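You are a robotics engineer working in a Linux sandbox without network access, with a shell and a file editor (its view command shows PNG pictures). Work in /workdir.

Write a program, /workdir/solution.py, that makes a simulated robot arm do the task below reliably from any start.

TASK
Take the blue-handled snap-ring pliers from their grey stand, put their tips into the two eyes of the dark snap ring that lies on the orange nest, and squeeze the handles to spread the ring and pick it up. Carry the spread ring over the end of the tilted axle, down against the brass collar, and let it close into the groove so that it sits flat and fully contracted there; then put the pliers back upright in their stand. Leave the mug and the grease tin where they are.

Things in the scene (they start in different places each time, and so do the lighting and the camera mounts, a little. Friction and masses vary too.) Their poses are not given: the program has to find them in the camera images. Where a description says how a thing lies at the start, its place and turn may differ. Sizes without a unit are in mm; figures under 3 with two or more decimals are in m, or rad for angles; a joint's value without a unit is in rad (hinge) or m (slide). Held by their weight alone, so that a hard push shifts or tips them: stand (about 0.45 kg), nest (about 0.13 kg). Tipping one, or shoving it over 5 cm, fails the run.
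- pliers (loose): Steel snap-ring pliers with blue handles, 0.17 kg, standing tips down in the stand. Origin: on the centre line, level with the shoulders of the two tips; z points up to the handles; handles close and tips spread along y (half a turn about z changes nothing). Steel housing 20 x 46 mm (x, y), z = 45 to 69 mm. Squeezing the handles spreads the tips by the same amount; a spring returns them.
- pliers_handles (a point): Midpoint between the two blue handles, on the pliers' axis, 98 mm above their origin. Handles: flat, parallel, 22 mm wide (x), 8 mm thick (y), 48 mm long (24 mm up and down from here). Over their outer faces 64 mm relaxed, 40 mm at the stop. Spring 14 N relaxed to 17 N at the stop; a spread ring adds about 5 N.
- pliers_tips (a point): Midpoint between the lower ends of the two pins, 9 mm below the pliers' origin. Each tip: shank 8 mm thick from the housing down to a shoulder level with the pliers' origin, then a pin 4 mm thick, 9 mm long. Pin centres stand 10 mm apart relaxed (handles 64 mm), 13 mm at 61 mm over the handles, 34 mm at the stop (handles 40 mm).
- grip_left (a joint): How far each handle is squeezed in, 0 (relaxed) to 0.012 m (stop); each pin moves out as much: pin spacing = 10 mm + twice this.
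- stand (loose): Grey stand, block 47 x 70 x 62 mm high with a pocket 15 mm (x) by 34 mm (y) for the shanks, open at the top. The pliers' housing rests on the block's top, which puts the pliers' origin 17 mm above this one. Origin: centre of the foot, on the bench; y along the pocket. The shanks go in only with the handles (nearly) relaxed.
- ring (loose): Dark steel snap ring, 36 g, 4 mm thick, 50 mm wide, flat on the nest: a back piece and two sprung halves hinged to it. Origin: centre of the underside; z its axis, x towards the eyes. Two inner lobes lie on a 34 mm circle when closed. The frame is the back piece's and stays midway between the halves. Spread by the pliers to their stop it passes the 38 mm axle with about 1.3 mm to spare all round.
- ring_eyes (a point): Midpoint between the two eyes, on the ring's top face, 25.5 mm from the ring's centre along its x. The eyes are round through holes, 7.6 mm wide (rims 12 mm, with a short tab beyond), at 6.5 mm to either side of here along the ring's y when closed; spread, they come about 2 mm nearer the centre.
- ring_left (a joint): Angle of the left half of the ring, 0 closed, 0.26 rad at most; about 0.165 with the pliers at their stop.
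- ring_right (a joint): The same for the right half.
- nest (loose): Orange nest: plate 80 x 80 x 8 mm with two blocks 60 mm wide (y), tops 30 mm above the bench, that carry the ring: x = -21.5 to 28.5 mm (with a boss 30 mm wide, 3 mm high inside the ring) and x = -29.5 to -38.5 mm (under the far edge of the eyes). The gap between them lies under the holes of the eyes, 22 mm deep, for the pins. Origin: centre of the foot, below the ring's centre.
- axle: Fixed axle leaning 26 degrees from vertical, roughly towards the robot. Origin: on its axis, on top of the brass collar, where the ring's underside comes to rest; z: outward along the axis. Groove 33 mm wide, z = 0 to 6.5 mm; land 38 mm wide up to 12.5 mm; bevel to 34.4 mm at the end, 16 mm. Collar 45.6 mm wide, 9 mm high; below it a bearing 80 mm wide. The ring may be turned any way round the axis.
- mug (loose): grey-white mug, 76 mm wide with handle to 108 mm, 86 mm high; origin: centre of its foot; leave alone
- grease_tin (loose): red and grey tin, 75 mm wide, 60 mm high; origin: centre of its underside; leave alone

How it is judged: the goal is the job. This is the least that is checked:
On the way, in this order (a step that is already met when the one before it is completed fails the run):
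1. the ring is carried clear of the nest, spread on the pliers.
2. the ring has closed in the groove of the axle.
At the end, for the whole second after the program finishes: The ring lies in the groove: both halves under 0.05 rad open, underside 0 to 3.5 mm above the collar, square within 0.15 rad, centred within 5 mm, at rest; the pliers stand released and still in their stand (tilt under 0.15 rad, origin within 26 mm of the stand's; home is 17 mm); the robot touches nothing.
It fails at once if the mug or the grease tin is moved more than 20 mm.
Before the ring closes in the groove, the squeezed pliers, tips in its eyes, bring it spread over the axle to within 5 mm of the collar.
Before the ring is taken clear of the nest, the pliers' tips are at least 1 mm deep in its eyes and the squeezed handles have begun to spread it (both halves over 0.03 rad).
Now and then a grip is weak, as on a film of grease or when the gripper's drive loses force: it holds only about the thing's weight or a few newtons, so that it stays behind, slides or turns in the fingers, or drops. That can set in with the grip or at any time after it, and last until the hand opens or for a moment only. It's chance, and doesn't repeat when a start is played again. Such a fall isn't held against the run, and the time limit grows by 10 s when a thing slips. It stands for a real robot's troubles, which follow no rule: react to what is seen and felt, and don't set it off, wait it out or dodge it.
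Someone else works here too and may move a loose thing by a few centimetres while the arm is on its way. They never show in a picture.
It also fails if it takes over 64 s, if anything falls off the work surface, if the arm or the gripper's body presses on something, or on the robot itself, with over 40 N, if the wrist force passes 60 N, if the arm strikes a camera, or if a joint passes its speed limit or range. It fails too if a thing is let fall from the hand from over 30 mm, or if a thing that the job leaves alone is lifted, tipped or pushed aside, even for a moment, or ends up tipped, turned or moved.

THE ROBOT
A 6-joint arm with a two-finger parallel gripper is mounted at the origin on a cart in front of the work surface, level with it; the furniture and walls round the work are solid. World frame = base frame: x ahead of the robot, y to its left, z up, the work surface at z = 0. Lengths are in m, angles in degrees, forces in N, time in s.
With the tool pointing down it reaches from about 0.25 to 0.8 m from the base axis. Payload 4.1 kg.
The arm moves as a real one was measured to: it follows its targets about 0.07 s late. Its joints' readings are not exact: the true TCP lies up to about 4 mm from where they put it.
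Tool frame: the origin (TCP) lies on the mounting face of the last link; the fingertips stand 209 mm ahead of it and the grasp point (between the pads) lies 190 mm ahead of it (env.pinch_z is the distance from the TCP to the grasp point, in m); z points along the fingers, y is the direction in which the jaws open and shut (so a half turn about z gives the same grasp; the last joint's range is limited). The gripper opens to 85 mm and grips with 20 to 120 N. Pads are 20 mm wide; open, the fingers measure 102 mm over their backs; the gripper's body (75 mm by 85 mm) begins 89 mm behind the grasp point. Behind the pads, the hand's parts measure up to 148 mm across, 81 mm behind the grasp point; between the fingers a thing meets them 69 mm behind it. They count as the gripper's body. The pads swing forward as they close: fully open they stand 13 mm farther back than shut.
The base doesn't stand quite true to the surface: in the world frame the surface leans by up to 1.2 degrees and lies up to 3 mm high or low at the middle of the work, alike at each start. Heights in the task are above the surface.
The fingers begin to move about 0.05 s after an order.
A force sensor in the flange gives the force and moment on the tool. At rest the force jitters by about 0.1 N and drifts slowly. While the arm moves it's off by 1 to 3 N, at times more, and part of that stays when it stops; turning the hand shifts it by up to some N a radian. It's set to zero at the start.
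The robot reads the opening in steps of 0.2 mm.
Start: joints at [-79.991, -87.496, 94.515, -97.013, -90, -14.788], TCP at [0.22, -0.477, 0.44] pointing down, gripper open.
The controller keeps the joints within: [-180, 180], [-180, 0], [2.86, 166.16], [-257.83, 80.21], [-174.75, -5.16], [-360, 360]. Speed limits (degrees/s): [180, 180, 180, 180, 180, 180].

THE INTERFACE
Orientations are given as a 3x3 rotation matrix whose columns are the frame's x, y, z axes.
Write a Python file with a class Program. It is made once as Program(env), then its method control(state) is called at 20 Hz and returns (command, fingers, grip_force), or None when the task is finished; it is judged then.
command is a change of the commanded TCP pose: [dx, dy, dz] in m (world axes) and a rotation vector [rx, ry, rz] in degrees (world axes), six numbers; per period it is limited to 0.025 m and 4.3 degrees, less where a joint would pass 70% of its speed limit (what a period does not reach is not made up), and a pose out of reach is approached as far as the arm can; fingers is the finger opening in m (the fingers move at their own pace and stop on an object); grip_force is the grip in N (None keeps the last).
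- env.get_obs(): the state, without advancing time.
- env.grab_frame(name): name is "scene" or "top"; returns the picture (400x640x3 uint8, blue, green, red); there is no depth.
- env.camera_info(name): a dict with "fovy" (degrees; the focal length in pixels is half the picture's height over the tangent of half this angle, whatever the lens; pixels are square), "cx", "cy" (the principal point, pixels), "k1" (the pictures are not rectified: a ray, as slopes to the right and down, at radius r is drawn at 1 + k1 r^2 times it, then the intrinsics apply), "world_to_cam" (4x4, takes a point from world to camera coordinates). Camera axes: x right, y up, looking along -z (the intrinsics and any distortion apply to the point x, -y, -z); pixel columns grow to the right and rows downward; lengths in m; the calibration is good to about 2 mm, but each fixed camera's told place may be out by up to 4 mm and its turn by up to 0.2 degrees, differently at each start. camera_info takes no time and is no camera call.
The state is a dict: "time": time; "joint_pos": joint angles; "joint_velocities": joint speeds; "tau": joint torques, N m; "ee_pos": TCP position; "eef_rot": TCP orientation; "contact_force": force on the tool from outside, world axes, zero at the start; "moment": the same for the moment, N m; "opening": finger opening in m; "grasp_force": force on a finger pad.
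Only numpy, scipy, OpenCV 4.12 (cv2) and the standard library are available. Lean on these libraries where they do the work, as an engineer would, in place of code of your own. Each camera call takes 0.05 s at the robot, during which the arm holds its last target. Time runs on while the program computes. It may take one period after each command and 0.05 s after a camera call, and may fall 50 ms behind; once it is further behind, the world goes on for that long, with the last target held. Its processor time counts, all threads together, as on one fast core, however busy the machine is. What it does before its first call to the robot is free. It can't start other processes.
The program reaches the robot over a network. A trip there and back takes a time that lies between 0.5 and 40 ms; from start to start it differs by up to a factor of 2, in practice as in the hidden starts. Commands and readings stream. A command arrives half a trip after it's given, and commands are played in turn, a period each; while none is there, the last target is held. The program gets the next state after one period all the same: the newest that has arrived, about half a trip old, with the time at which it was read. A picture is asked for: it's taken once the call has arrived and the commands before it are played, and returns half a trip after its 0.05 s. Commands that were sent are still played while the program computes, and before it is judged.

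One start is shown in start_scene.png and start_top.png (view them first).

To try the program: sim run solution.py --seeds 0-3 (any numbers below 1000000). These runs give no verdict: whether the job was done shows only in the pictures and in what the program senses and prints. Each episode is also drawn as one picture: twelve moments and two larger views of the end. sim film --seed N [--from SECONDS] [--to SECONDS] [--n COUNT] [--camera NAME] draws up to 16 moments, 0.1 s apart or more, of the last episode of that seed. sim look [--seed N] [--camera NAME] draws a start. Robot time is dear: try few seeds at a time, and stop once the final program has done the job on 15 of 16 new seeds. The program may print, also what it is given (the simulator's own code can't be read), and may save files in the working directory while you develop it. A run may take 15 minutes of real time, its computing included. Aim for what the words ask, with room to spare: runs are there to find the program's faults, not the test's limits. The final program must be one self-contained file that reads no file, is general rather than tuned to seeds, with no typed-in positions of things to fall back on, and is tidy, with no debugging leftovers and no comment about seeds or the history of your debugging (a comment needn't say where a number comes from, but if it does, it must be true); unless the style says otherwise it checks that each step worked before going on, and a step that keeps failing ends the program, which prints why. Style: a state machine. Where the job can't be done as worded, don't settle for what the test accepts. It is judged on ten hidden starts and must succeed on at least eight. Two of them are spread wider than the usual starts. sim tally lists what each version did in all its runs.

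```bash
cd /workdir; ls -la; sim --help; nproc
```

View /workdir/start_scene.png

View /workdir/start_top.png

```text
total 680
drwxr-xr-x  3 agent agent   4096 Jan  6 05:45 .
drwxr-xr-x 23 root  root    4096 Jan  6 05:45 ..
drwxr-xr-x  2 agent agent   4096 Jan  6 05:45 pics
-rw-r--r--  1 agent agent 365177 Jan  1  1970 start_scene.png
-rw-r--r--  1 agent agent 313162 Jan  1  1970 start_top.png
usage: sim [-h] {run,look,film,tally} ...

positional arguments:
  {run,look,film,tally}

options:
  -h, --help            show this help message and exit
4
```

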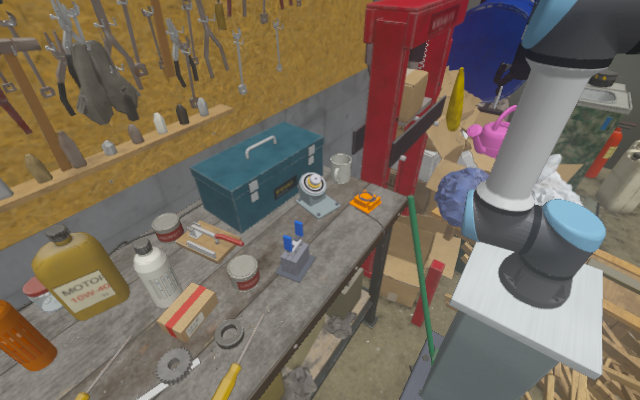

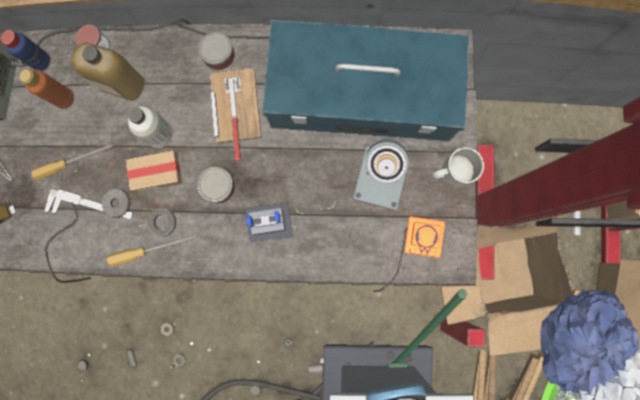

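```bash
cd /workdir; ls -la . pics; for c in run look film tally; do sim $c --help; done; sim tally; python3 -c "import numpy,scipy,cv2;print(numpy.__version__,scipy.__version__,cv2.__version__)"; python3 -c "import matplotlib"
```

```text
.:
total 680
drwxr-xr-x  3 agent agent   4096 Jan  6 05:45 .
drwxr-xr-x 23 root  root    4096 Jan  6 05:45 ..
drwxr-xr-x  2 agent agent   4096 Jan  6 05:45 pics
-rw-r--r--  1 agent agent 365177 Jan  1  1970 start_scene.png
-rw-r--r--  1 agent agent 313162 Jan  1  1970 start_top.png

pics:
total 8
drwxr-xr-x 2 agent agent 4096 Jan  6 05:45 .
drwxr-xr-x 3 agent agent 4096 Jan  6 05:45 ..
usage: sim run [-h] [--seeds SEEDS] [--film] program

positional arguments:
  program

options:
  -h, --help     show this help message and exit
  --seeds SEEDS
  --film
usage: sim look [-h] [--seed SEED] [--camera CAMERA]

options:
  -h, --help       show this help message and exit
  --seed SEED
  --camera CAMERA
usage: sim film [-h] [--seed SEED] [--from START] [--to STOP] [--n N]
                [--camera CAMERA]

options:
  -h, --help       show this help message and exit
  --seed SEED
  --from START
  --to STOP
  --n N
  --camera CAMERA
usage: sim tally [-h] [program]

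positional arguments:
  program

options:
  -h, --help  show this help message and exit
no runs yet
2.3.5 1.16.1 4.12.0
Traceback (most recent call last):
  File "<string>", line 1, in <module>
    import matplotlib
ModuleNotFoundError: No module named 'matplotlib'
```

```bash
cd /workdir; mkdir -p data; cat > grab.py <<'E'
import numpy as np, pickle, time, os
class Program:
    def __init__(s, env):
        s.env=env
    def control(s, st):
        e=s.env
        d={n:(e.camera_info(n),[e.grab_frame(n) for _ in range(3)]) for n in('scene','top')}
        d['st']=st
        print(st, e.pinch_z, d['scene'][0], d['top'][0], [a for a in dir(e) if a[0]!='_'])
        k='%.5f'%d['top'][0]['world_to_cam'][0][3]
        print('KEY',k)
        pickle.dump(d,open('data/g_%s.pkl'%k,'wb'))
        return None
E
time sim run grab.py --seeds 0-7 | tee grab.log | head -80; ls data pics
```

```text
seed 0: ran (1.61 s)
  peaks (forces smoothed over 0.04 s; joint_speed as a share of its limit): {'wrist_N': 0.02, 'joint_speed': 0.0}
  printed:
    {'time': 0.0, 'joint_pos': array([-79.99086696, -87.49615571,  94.51534707, -97.01321387,
           -90.00021046, -14.78849906]), 'joint_velocities': array([ 0.04709935, -0.02967508, -0.11841369, -0.03066713, -0.07018136,
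           -0.01308649]), 'tau': array([ 5.11485506e-01, -2.56524504e+01, -2.28738912e+01, -2.48901956e+00,
            1.35517938e-02,  3.34520597e-03]), 'ee_pos': array([ 0.22018685, -0.47660261,  0.43965471]), 'eef_rot': array([[ 4.19414565e-01, -9.07794813e-01, -2.17498339e-05],
           [-9.07794807e-01, -4.19414565e-01,  1.02100525e-04],
           [-1.01808524e-04, -2.30780611e-05, -9.99999995e-01]]), 'contact_force': array([0., 0., 0.]), 'moment': array([-3.91307834e-05, -5.50582624e-04,  3.33053155e-04]), 'grasp_force': 0.0, 'opening': 0.08543200000000001} 0.1897 {'fovy': 66.23606799062694, 'cx': 320.02324016663704, 'cy': 201.2263638994245, 'k1': 0.01227898386246756, 'world_to_cam': array([[-0.81965823, -0.57283503, -0.00451766,  0.52520978],
           [ 0.36325316, -0.52583736,  0.76911782, -0.18281593],
           [-0.44295318,  0.6287727 ,  0.63909105, -0.75612565],
           [ 0.        ,  0.        ,  0.        ,  1.        ]])} {'fovy': 34.476598651930125, 'cx': 321.9680193600874, 'cy': 201.31277409271195, 'k1': -0.25335391377644567, 'world_to_cam': array([[ 0.00416681, -0.9998058 ,  0.01926136,  0.18190809],
           [ 0.99651268,  0.00575676,  0.08324265, -0.56899201],
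           [-0.08333737,  0.01884733,  0.99634314, -1.36571516],
           [ 0.        ,  0.        ,  0.        ,  1.        ]])} ['PlanningError', 'camera_info', 'get_obs', 'grab_frame', 'pinch_z']
    KEY 0.18191
seed 1: ran (1.61 s)
  peaks (forces smoothed over 0.04 s; joint_speed as a share of its limit): {'wrist_N': 0.02, 'joint_speed': 0.0}
  printed:
    {'time': 0.0, 'joint_pos': array([-79.99086696, -87.49615571,  94.51534707, -97.01321387,
           -90.00021046, -14.78781151]), 'joint_velocities': array([-0.02882517,  0.02384641, -0.1022203 ,  0.01045828,  0.14109286,
            0.08271281]), 'tau': array([ 5.13276021e-01, -2.56632776e+01, -2.28698046e+01, -2.48779337e+00,
            2.26758565e-02,  7.73147648e-03]), 'ee_pos': array([ 0.22018685, -0.47660261,  0.43965471]), 'eef_rot': array([[ 4.19403671e-01, -9.07799846e-01, -2.17498339e-05],
           [-9.07799840e-01, -4.19403671e-01,  1.02100525e-04],
           [-1.01808801e-04, -2.30768394e-05, -9.99999995e-01]]), 'contact_force': array([0., 0., 0.]), 'moment': array([0.00638157, 0.00425413, 0.00240464]), 'grasp_force': 0.0, 'opening': 0.08543200000000001} 0.1897 {'fovy': 66.23606799062694, 'cx': 320.02324016663704, 'cy': 201.2263638994245, 'k1': 0.01227898386246756, 'world_to_cam': array([[-0.78522596, -0.6190875 ,  0.01228234,  0.56362952],
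           [ 0.40515879, -0.49868507,  0.76626337, -0.20677693],
           [-0.46825906,  0.60666619,  0.64240921, -0.7454112 ],
           [ 0.        ,  0.        ,  0.        ,  1.        ]])} {'fovy': 34.476598651930125, 'cx': 321.9680193600874, 'cy': 201.31277409271195, 'k1': -0.25335391377644567, 'world_to_cam': array([[-0.01924989, -0.99952259,  0.02416695,  0.17417212],
           [ 0.99809602, -0.01779451,  0.05905667, -0.53304131],
           [-0.05859844,  0.02525777,  0.99796206, -1.377407  ],
           [ 0.        ,  0.        ,  0.        ,  1.        ]])} ['PlanningError', 'camera_info', 'get_obs', 'grab_frame', 'pinch_z']
    KEY 0.17417
seed 2: ran (1.61 s)
  peaks (forces smoothed over 0.04 s; joint_speed as a share of its limit): {'wrist_N': 0.02, 'joint_speed': 0.0}
  printed:
    {'time': 0.0, 'joint_pos': array([-79.99017941, -87.49615571,  94.51534707, -97.01321387,
           -90.00021046, -14.78781151]), 'joint_velocities': array([-0.04251675, -0.04470286,  0.06135509,  0.05464137,  0.08789307,
           -0.09381791]), 'tau': array([ 5.11515168e-01, -2.56705558e+01, -2.28742139e+01, -2.48918416e+00,
            1.43010018e-02, -5.90515957e-03]), 'ee_pos': array([ 0.22019257, -0.47659997,  0.43965471]), 'eef_rot': array([[ 4.19414565e-01, -9.07794813e-01, -2.17510591e-05],
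           [-9.07794807e-01, -4.19414565e-01,  1.02100264e-04],
           [-1.01808801e-04, -2.30768394e-05, -9.99999995e-01]]), 'contact_force': array([0., 0., 0.]), 'moment': array([-9.79642736e-05,  9.27102073e-04,  6.99121602e-04]), 'grasp_force': 0.0, 'opening': 0.08543200000000001} 0.1897 {'fovy': 66.23606799062694, 'cx': 320.02324016663704, 'cy': 201.2263638994245, 'k1': 0.01227898386246756, 'world_to_cam': array([[-0.79525945, -0.60600845,  0.01778083,  0.52547941],
           [ 0.40173717, -0.50477752,  0.76407258, -0.20762313],
           [-0.45405908,  0.61477916,  0.64488521, -0.75602787],
           [ 0.        ,  0.        ,  0.        ,  1.        ]])} {'fovy': 34.476598651930125, 'cx': 321.9680193600874, 'cy': 201.31277409271195, 'k1': -0.25335391377644567, 'world_to_cam': array([[-0.02902281, -0.99949769,  0.01272926,  0.18775992],
           [ 0.99642144, -0.02791743,  0.07978052, -0.5463821 ],
           [-0.07938508,  0.01499916,  0.99673117, -1.39207016],
           [ 0.        ,  0.        ,  0.        ,  1.        ]])} ['PlanningError', 'camera_info', 'get_obs', 'grab_frame', 'pinch_z']
    KEY 0.18776
seed 3: ran (1.61 s)
  peaks (forces smoothed over 0.04 s; joint_speed as a share of its limit): {'wrist_N': 0.02, 'joint_speed': 0.0}
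  printed:
    {'time': 0.0, 'joint_pos': array([-79.99086696, -87.49615571,  94.51534707, -97.01321387,
           -90.00021046, -14.78781151]), 'joint_velocities': array([-0.060598  ,  0.05934919,  0.00355143,  0.07649681, -0.00032356,
           -0.06803464]), 'tau': array([ 5.04604511e-01, -2.56827839e+01, -2.28760740e+01, -2.47992086e+00,
            1.81972916e-02, -1.14158595e-03]), 'ee_pos': array([ 0.22018685, -0.47660261,  0.43965471]), 'eef_rot': array([[ 4.19403671e-01, -9.07799846e-01, -2.17498339e-05],
           [-9.07799840e-01, -4.19403671e-01,  1.02100525e-04],
           [-1.01808801e-04, -2.30768394e-05, -9.99999995e-01]]), 'contact_force': array([0., 0., 0.]), 'moment': array([-0.00502385,  0.00078687,  0.00382981]), 'grasp_force': 0.0, 'opening': 0.08543200000000001} 0.1897 {'fovy': 66.23606799062694, 'cx': 320.02324016663704, 'cy': 201.2263638994245, 'k1': 0.01227898386246756, 'world_to_cam': array([[-0.78239762, -0.62186688,  0.03369786,  0.53794872],
           [ 0.42200898, -0.48960107,  0.7630198 , -0.22163787],
           [-0.45799824,  0.61120567,  0.64549612, -0.75867635],
           [ 0.        ,  0.        ,  0.        ,  1.        ]])} {'fovy': 34.476598651930125, 'cx': 321.9680193600874, 'cy': 201.31277409271195, 'k1': -0.25335391377644567, 'world_to_cam': array([[-0.01254319, -0.99983802,  0.0129074 ,  0.1799532 ],
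           [ 0.99771767, -0.01165798,  0.06650976, -0.54624087],
           [-0.06634851,  0.01371218,  0.99770229, -1.3931573 ],
           [ 0.        ,  0.        ,  0.        ,  1.        ]])} ['PlanningError', 'camera_info', 'get_obs', 'grab_frame', 'pinch_z']
    KEY 0.17995
seed 4: ran (1.61 s)
  peaks (forces smoothed over 0.04 s; joint_speed as a share of its limit): {'wrist_N': 0.02, 'joint_speed': 0.0}
  printed:
    {'time': 0.0, 'joint_pos': array([-79.99086696, -87.49615571,  94.51534707, -97.01321387,
           -90.00021046, -14.78781151]), 'joint_velocities': array([-0.01980321,  0.03049101, -0.03969319, -0.03398038, -0.02930886,
            0.01303027]), 'tau': array([ 5.10075214e-01, -2.56769622e+01, -2.28761110e+01, -2.48590984e+00,
            6.91685250e-03, -4.47581526e-03]), 'ee_pos': array([ 0.22018685, -0.47660261,  0.43965471]), 'eef_rot': array([[ 4.19403671e-01, -9.07799846e-01, -2.17498339e-05],
           [-9.07799840e-01, -4.19403671e-01,  1.02100525e-04],
           [-1.01808801e-04, -2.30768394e-05, -9.99999995e-01]]), 'contact_force': array([0., 0., 0.]), 'moment': array([ 0.00089119, -0.00166683,  0.00779993]), 'grasp_force': 0.0, 'opening': 0.08543200000000001} 0.1897 {'fovy': 66.23606799062694, 'cx': 320.02324016663704, 'cy': 201.2263638994245, 'k1': 0.01227898386246756, 'world_to_cam': array([[-0.79908159, -0.60080409,  0.02242892,  0.5455557 ],
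           [ 0.40390159, -0.50881627,  0.76024306, -0.20691133],
           [-0.44534494,  0.61655531,  0.64925144, -0.77765172],
           [ 0.        ,  0.        ,  0.        ,  1.        ]])} {'fovy': 34.476598651930125, 'cx': 321.9680193600874, 'cy': 201.31277409271195, 'k1': -0.25335391377644567, 'world_to_cam': array([[-0.03094824, -0.99926795,  0.02248941,  0.18133878],
           [ 0.99576751, -0.0288761 ,  0.08725383, -0.57054129],
           [-0.08654055,  0.02509458,  0.99593222, -1.3590951 ],
           [ 0.        ,  0.        ,  0.        ,  1.        ]])} ['PlanningError', 'camera_info', 'get_obs', 'grab_frame', 'pinch_z']
    KEY 0.18134
data:
g_0.15069.pkl
g_0.15347.pkl
g_0.17417.pkl
g_0.17937.pkl
g_0.17995.pkl
g_0.18134.pkl
g_0.18191.pkl
g_0.18776.pkl

pics:

real	0m15.558s
user	0m0.029s
sys	0m0.014s
```

```bash
cd /workdir; i=0; for k in $(grep KEY grab.log | awk '{print $2}'); do mv data/g_$k.pkl data/s$i.pkl; i=$((i+1)); done; tail -5 grab.log; ls . pics
cat > v.py <<'E'
import pickle,cv2,numpy as np
D=[pickle.load(open(f'data/s{i}.pkl','rb')) for i in range(8)]
for n in('top','scene'):
    ims=[d[n][1][0] for d in D]
    cv2.imwrite(f'pics/all_{n}.png',np.vstack([np.hstack(ims[i:i+2]) for i in range(0,8,2)]))
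    a=np.array(D[0][n][1],float); print(a.std(0,ddof=1).mean())
    print(np.linalg.inv(D[0][n][0]['world_to_cam'])[:3,3])
E
python3 v.py
```

View /workdir/pics/all_top.png

View /workdir/pics/all_scene.png

```text
           [ 0.        ,  0.        ,  0.        ,  1.        ]])} {'fovy': 34.476598651930125, 'cx': 321.9680193600874, 'cy': 201.31277409271195, 'k1': -0.25335391377644567, 'world_to_cam': array([[-0.01884118, -0.9996316 ,  0.01953664,  0.17937212],
           [ 0.99554245, -0.01695085,  0.09277877, -0.55649972],
           [-0.09241343,  0.02119761,  0.99549506, -1.38839144],
           [ 0.        ,  0.        ,  0.        ,  1.        ]])} ['PlanningError', 'camera_info', 'get_obs', 'grab_frame', 'pinch_z']
    KEY 0.17937
.:
data
grab.log
grab.py
pics
start_scene.png
start_top.png

pics:
Traceback (most recent call last):
  File "/workdir/v.py", line 2, in <module>
    D=[pickle.load(open(f'data/s{i}.pkl','rb')) for i in range(8)]
                   ~~~~^^^^^^^^^^^^^^^^^^^^^^^
FileNotFoundError: [Errno 2] No such file or directory: 'data/s6.pkl'
```

```text
The path /workdir/pics/all_top.png does not exist. Please provide a valid path.
```

```text
The path /workdir/pics/all_scene.png does not exist. Please provide a valid path.
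```

```bash
cd /workdir; grep -n -E "KEY|^seed" grab.log; ls data
```

```text
1:seed 0: ran (1.61 s)
16:    KEY 0.18191
17:seed 1: ran (1.61 s)
32:    KEY 0.17417
33:seed 2: ran (1.61 s)
48:    KEY 0.18776
49:seed 3: ran (1.61 s)
64:    KEY 0.17995
65:seed 4: ran (1.61 s)
80:    KEY 0.18134
81:seed 5: ran (1.61 s)
96:    KEY 0.17937
g_0.15069.pkl
g_0.15347.pkl
s0.pkl
s1.pkl
s2.pkl
s3.pkl
s4.pkl
s5.pkl
```

```bash
cd /workdir; sed -n 81,96p grab.log | cut -c1-250; mv data/g_0.15069.pkl data/s6.pkl; mv data/g_0.15347.pkl data/s7.pkl; python3 v.py
```

View /workdir/pics/all_top.png

View /workdir/pics/all_scene.png

```text
seed 5: ran (1.61 s)
  peaks (forces smoothed over 0.04 s; joint_speed as a share of its limit): {'wrist_N': 0.02, 'joint_speed': 0.0}
  printed:
    {'time': 0.0, 'joint_pos': array([-79.99086696, -87.49615571,  94.51534707, -97.01321387,
           -90.00021046, -14.78849906]), 'joint_velocities': array([ 0.0220304 ,  0.12036523, -0.06199114, -0.08296636,  0.05520436,
           -0.01481276]), 'tau': array([ 5.10891930e-01, -2.56920952e+01, -2.28843811e+01, -2.48210421e+00,
            4.70077294e-03,  3.88653449e-03]), 'ee_pos': array([ 0.22018685, -0.47660261,  0.43965471]), 'eef_rot': array([[ 4.19414565e-01, -9.07794813e-01, -2.17498339e-05],
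           [-9.07794807e-01, -4.19414565e-01,  1.02100525e-04],
           [-1.01808524e-04, -2.30780611e-05, -9.99999995e-01]]), 'contact_force': array([0., 0., 0.]), 'moment': array([-0.00750658, -0.00264015, -0.00064042]), 'grasp_force': 0.0, 'opening': 0.08543200000000001} 0.1897 {'fovy': 66.23606799062694, '
           [ 0.38234945, -0.47851238,  0.79046493, -0.22242238],
           [-0.48468336,  0.62447066,  0.61246912, -0.74627189],
           [ 0.        ,  0.        ,  0.        ,  1.        ]])} {'fovy': 34.476598651930125, 'cx': 321.9680193600874, 'cy': 201.31277409271195, 'k1': -0.25335391377644567, 'world_to_cam': array([[-0.01884118, -0.9996316 ,  0.01953664,  0.17937212]
           [ 0.99554245, -0.01695085,  0.09277877, -0.55649972],
           [-0.09241343,  0.02119761,  0.99549506, -1.38839144],
           [ 0.        ,  0.        ,  0.        ,  1.        ]])} ['PlanningError', 'camera_info', 'get_obs', 'grab_frame', 'pinch_z']
    KEY 0.17937
0.5178782521808909
[0.45243467 0.2108884  1.40458154]
0.3570819752145961
[0.16197272 0.68015828 0.62621285]
```

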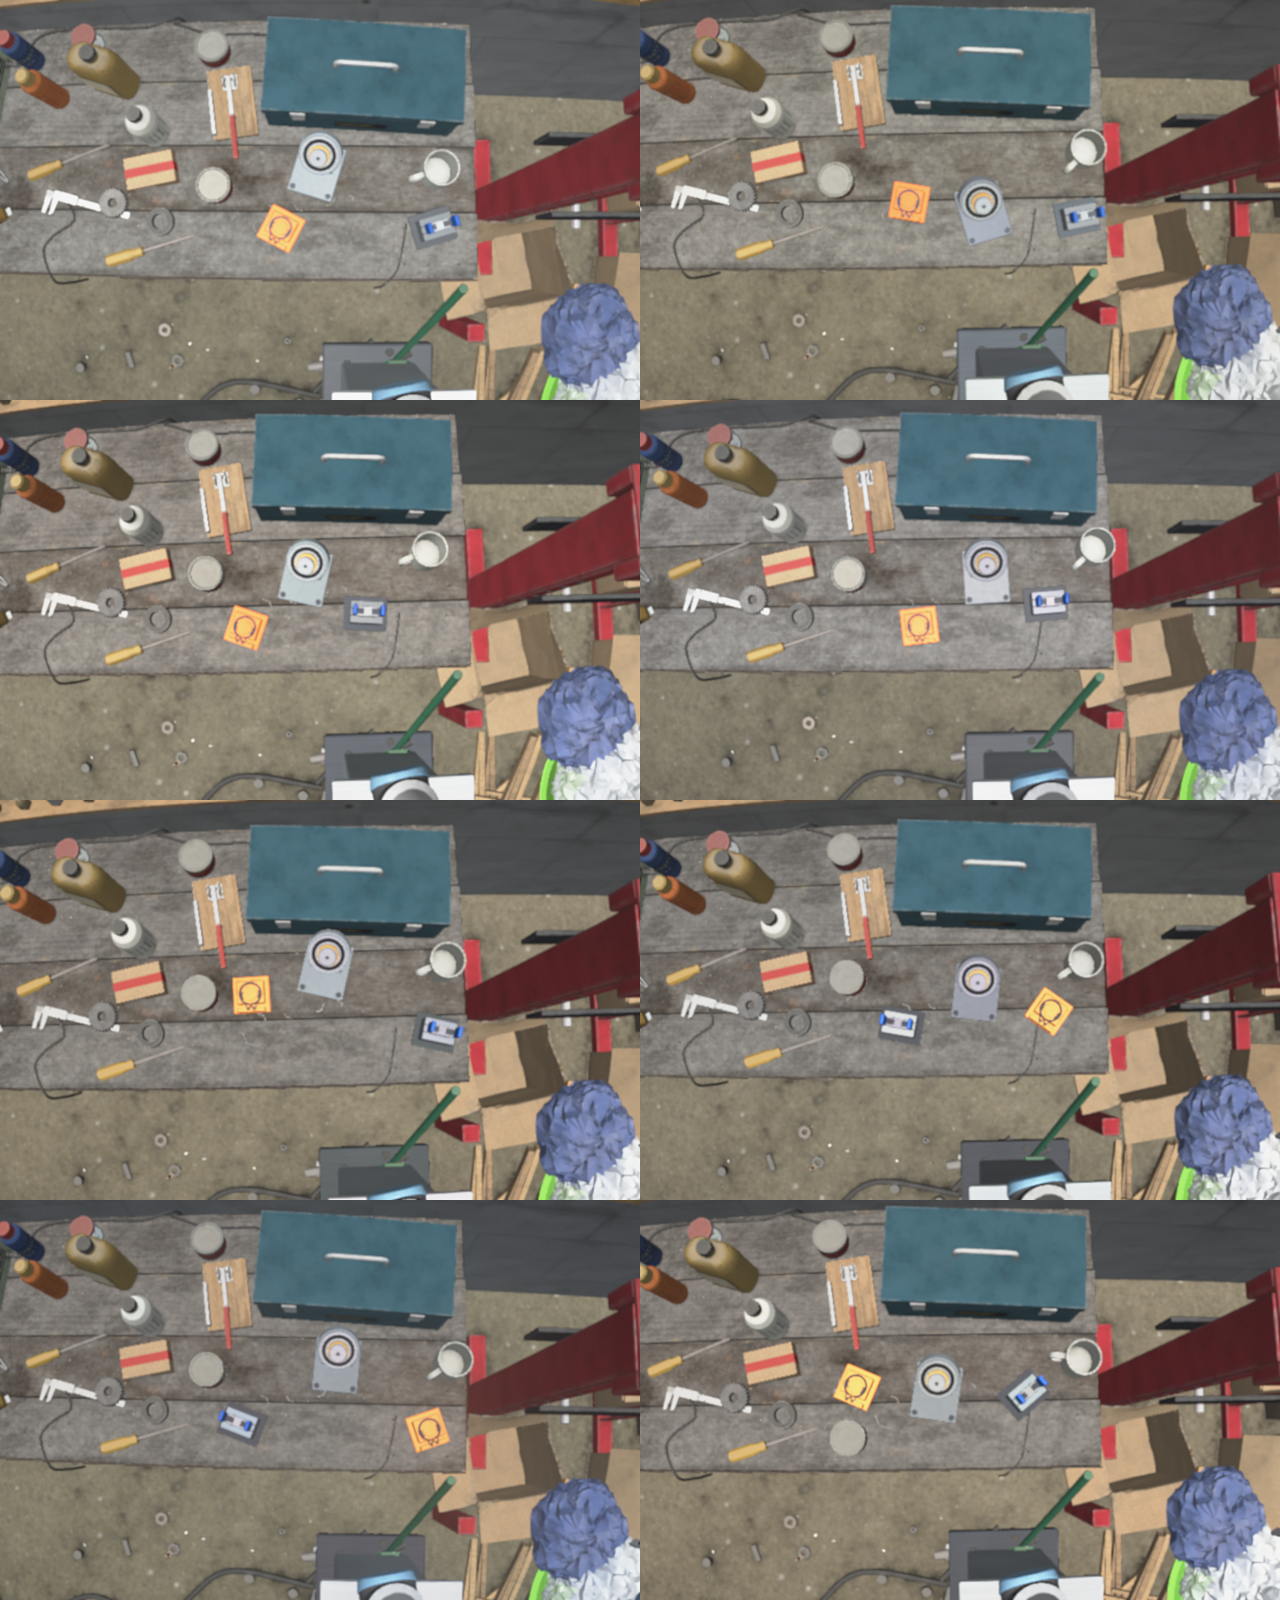

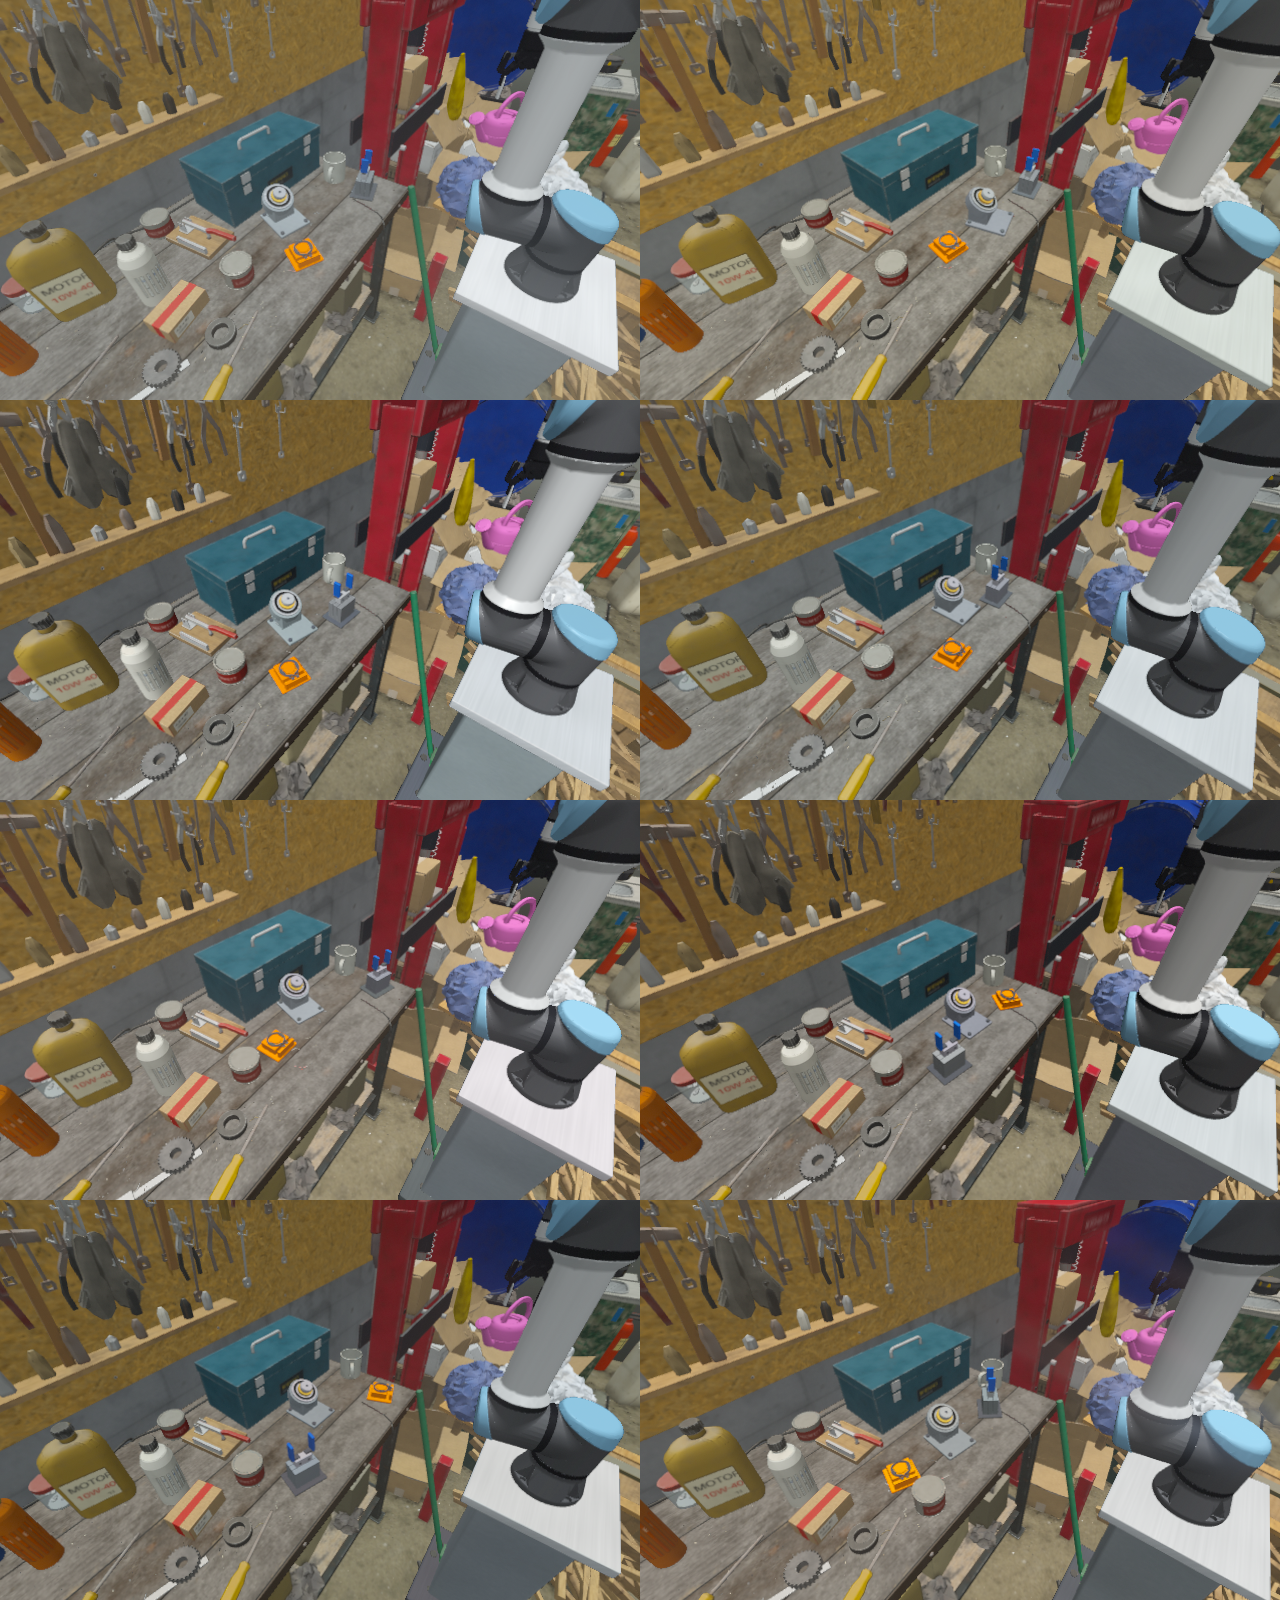

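```bash
cd /workdir; cat > v.py <<'E'
import pickle,cv2,numpy as np
D=[pickle.load(open(f'data/s{i}.pkl','rb')) for i in range(8)]
def crop(i,n,u,v,r=40):
    im=np.mean(D[i][n][1],0).astype(np.uint8)
    return cv2.resize(im[v-r:v+r,u-r:u+r],None,fx=6,fy=6,interpolation=cv2.INTER_CUBIC)
rows=[[crop(2,'top',246,227),crop(2,'top',305,172),crop(2,'top',366,212)],
[crop(2,'scene',289,272),crop(2,'scene',290,215),crop(2,'scene',342,200)],
[crop(6,'top',428,230),crop(6,'top',337,160),crop(6,'top',240,222)],
[crop(6,'scene',380,191),crop(6,'scene',308,202),crop(6,'scene',303,262)]]
cv2.imwrite('pics/z.png',np.vstack([np.hstack(r) for r in rows]))
E
python3 v.py; sim look --seed 2; ls pics
```

View /workdir/pics/z.png

```text
picture: /workdir/pics/look_1.png
all_scene.png
all_top.png
look_1.png
z.png
```

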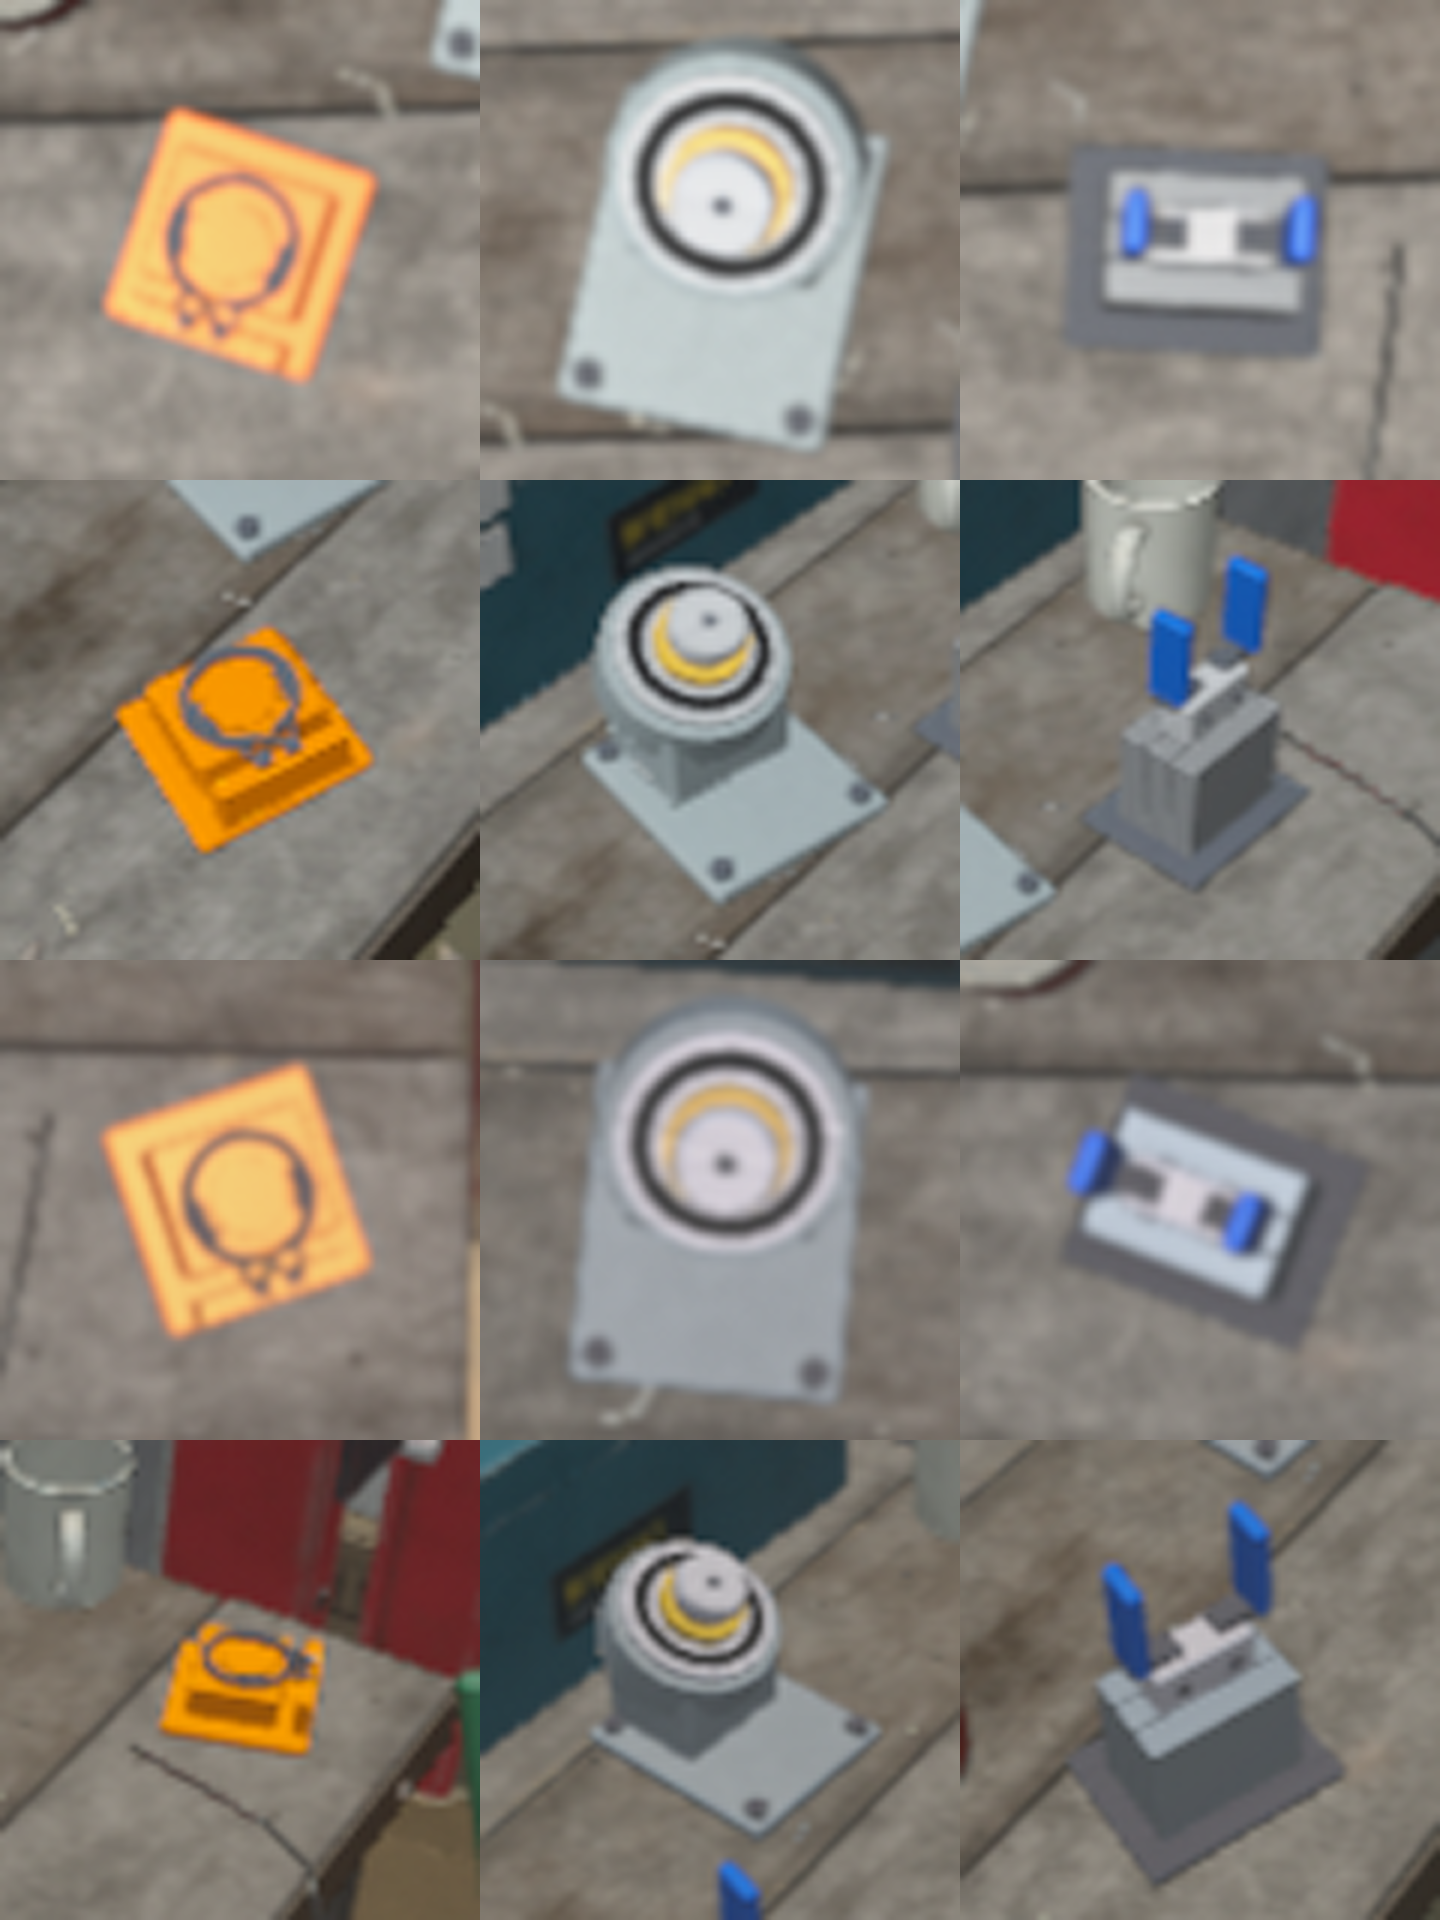

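```bash
cd /workdir; cat > c.py <<'E'
import pickle,cv2,numpy as np
np.set_printoptions(precision=4,suppress=True,linewidth=200)
D=[pickle.load(open(f'data/s{i}.pkl','rb')) for i in range(8)]
def proj(ci,P):
    T=ci['world_to_cam'];q=P@T[:3,:3].T+T[:3,3];s=np.stack([q[...,0],-q[...,1]],-1)/-q[...,2:]
    f=200/np.tan(np.radians(ci['fovy']/2))
    return s*(1+ci['k1']*(s**2).sum(-1,keepdims=True))*f+[ci['cx'],ci['cy']]
E
cat > v.py <<'E'
from c import *
from scipy.optimize import least_squares
def tri(i,a,b):
    r=least_squares(lambda p:np.r_[proj(D[i]['top'][0],p)-a,proj(D[i]['scene'][0],p)-b],[.5,.2,0]);return r.x*1000,r.fun
def z(c,o,p): return np.array(c)-40+(np.array(p)-o+.5)/6-.5
for nm,a,b in [('dot',(722,205),(709,621)),('seal',(731,183),(698,645)),('b1',(588,373),(722,869)),('b2',(798,420),(860,793)),('c1',(556,392),(720,900)),('c2',(820,452),(887,798)),('c3',(888,140),None)]:
    if b: print(nm,*tri(2,z((305,172),(480,0),a),z((290,215),(480,480),b)))
for nm,a,b in [('dot',(725,1164),(713,1581)),('seal',(728,1142),(698,1610)),('b1',(597,1352),(757,1808)),('b2',(814,1373),(857,1727))]:
    print(nm,*tri(6,z((337,160),(480,960),a),z((308,202),(480,1440),b)))
def back(i,n,px,h):
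    r=least_squares(lambda p:proj(D[i][n][0],np.r_[p,h])-px,[.5,.2]);return np.r_[r.x,h]
def rect(i,n,c,yaw,half=.06):
    g=np.linspace(-half,half,600);X,Y=np.meshgrid(g,-g);cs,sn=np.cos(yaw),np.sin(yaw)
    P=np.stack([cs*X-sn*Y,sn*X+cs*Y,0*X],-1)+c
    m=proj(D[i][n][0],P).astype(np.float32)
    im=cv2.remap(np.mean(D[i][n][1],0).astype(np.uint8),m,None,cv2.INTER_LANCZOS4)
    for k in range(0,600,50):
        for j in range(0,600,50): cv2.circle(im,(k,j),1,(0,255,0),-1)
    return im
nn=lambda i,n,u,v:cv2.resize(D[i][n][1][0][v-25:v+25,u-25:u+25],None,fx=12,fy=12,interpolation=0)
a=[rect(2,'top',back(2,'top',z((246,227),(0,0),(232,241)),.034),np.radians(160),.04),rect(2,'top',back(2,'top',z((305,172),(480,0),(731,183)),.1)*[1,1,0]+[0,0,.008],np.radians(168),.12),rect(2,'top',back(2,'top',z((366,212),(960,0),(1212,235)),.086),np.radians(0))]
cv2.imwrite('pics/z.png',np.vstack([np.hstack(a),np.hstack([nn(2,'top',246,227),nn(2,'scene',289,272),nn(6,'scene',303,255)])]))
def fk(q):
    d=[.1625,0,0,.1333,.0997,.0996];a=[0,-.425,-.3922,0,0,0];al=np.radians([90,0,0,90,-90,0]);T=np.eye(4)
    for t,d_,a_,l in zip(np.radians(q),d,a,al):
        c,s,cl,sl=np.cos(t),np.sin(t),np.cos(l),np.sin(l)
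        T=T@[[c,-s*cl,s*sl,a_*c],[s,c*cl,-c*sl,a_*s],[0,sl,cl,d_],[0,0,0,1]]
    return T
print(fk(D[0]['st']['joint_pos']),D[0]['st']['ee_pos'])
E
python3 v.py
```

View /workdir/pics/z.png

```text
dot [620.5059 206.0582  93.1935] [ 0.2898  0.3399 -0.588  -0.0459]
seal [631.4459 202.976   70.7745] [ 0.2427  0.2826 -0.4938 -0.0384]
b1 [571.4867 258.2365   2.6607] [ 0.2778  0.3343 -0.5413 -0.0433]
b2 [551.5264 180.9236   4.2685] [ 0.3134  0.424  -0.6896 -0.0593]
c1 [564.5414 269.9964  -3.4163] [ 0.5524  0.6627 -1.0619 -0.0848]
c2 [539.9315 173.3449   2.0134] [ 0.2031  0.2821 -0.4547 -0.0397]
dot [640.8397 136.5249 105.7834] [-0.443  -0.6925  1.1752  0.1159]
seal [652.4957 134.8537  81.3327] [-0.4602 -0.712   1.2173  0.1196]
b1 [583.8839 178.8784  14.9971] [-0.4201 -0.6961  1.1015  0.1107]
b2 [578.11    98.9245  14.8603] [-0.3623 -0.6552  1.0645  0.1097]
[[ 0.9078  0.4194  0.     -0.2195]
 [ 0.4194 -0.9078 -0.0001  0.4766]
 [-0.      0.0001 -1.      0.4396]
 [ 0.      0.      0.      1.    ]] [ 0.2202 -0.4766  0.4397]
```

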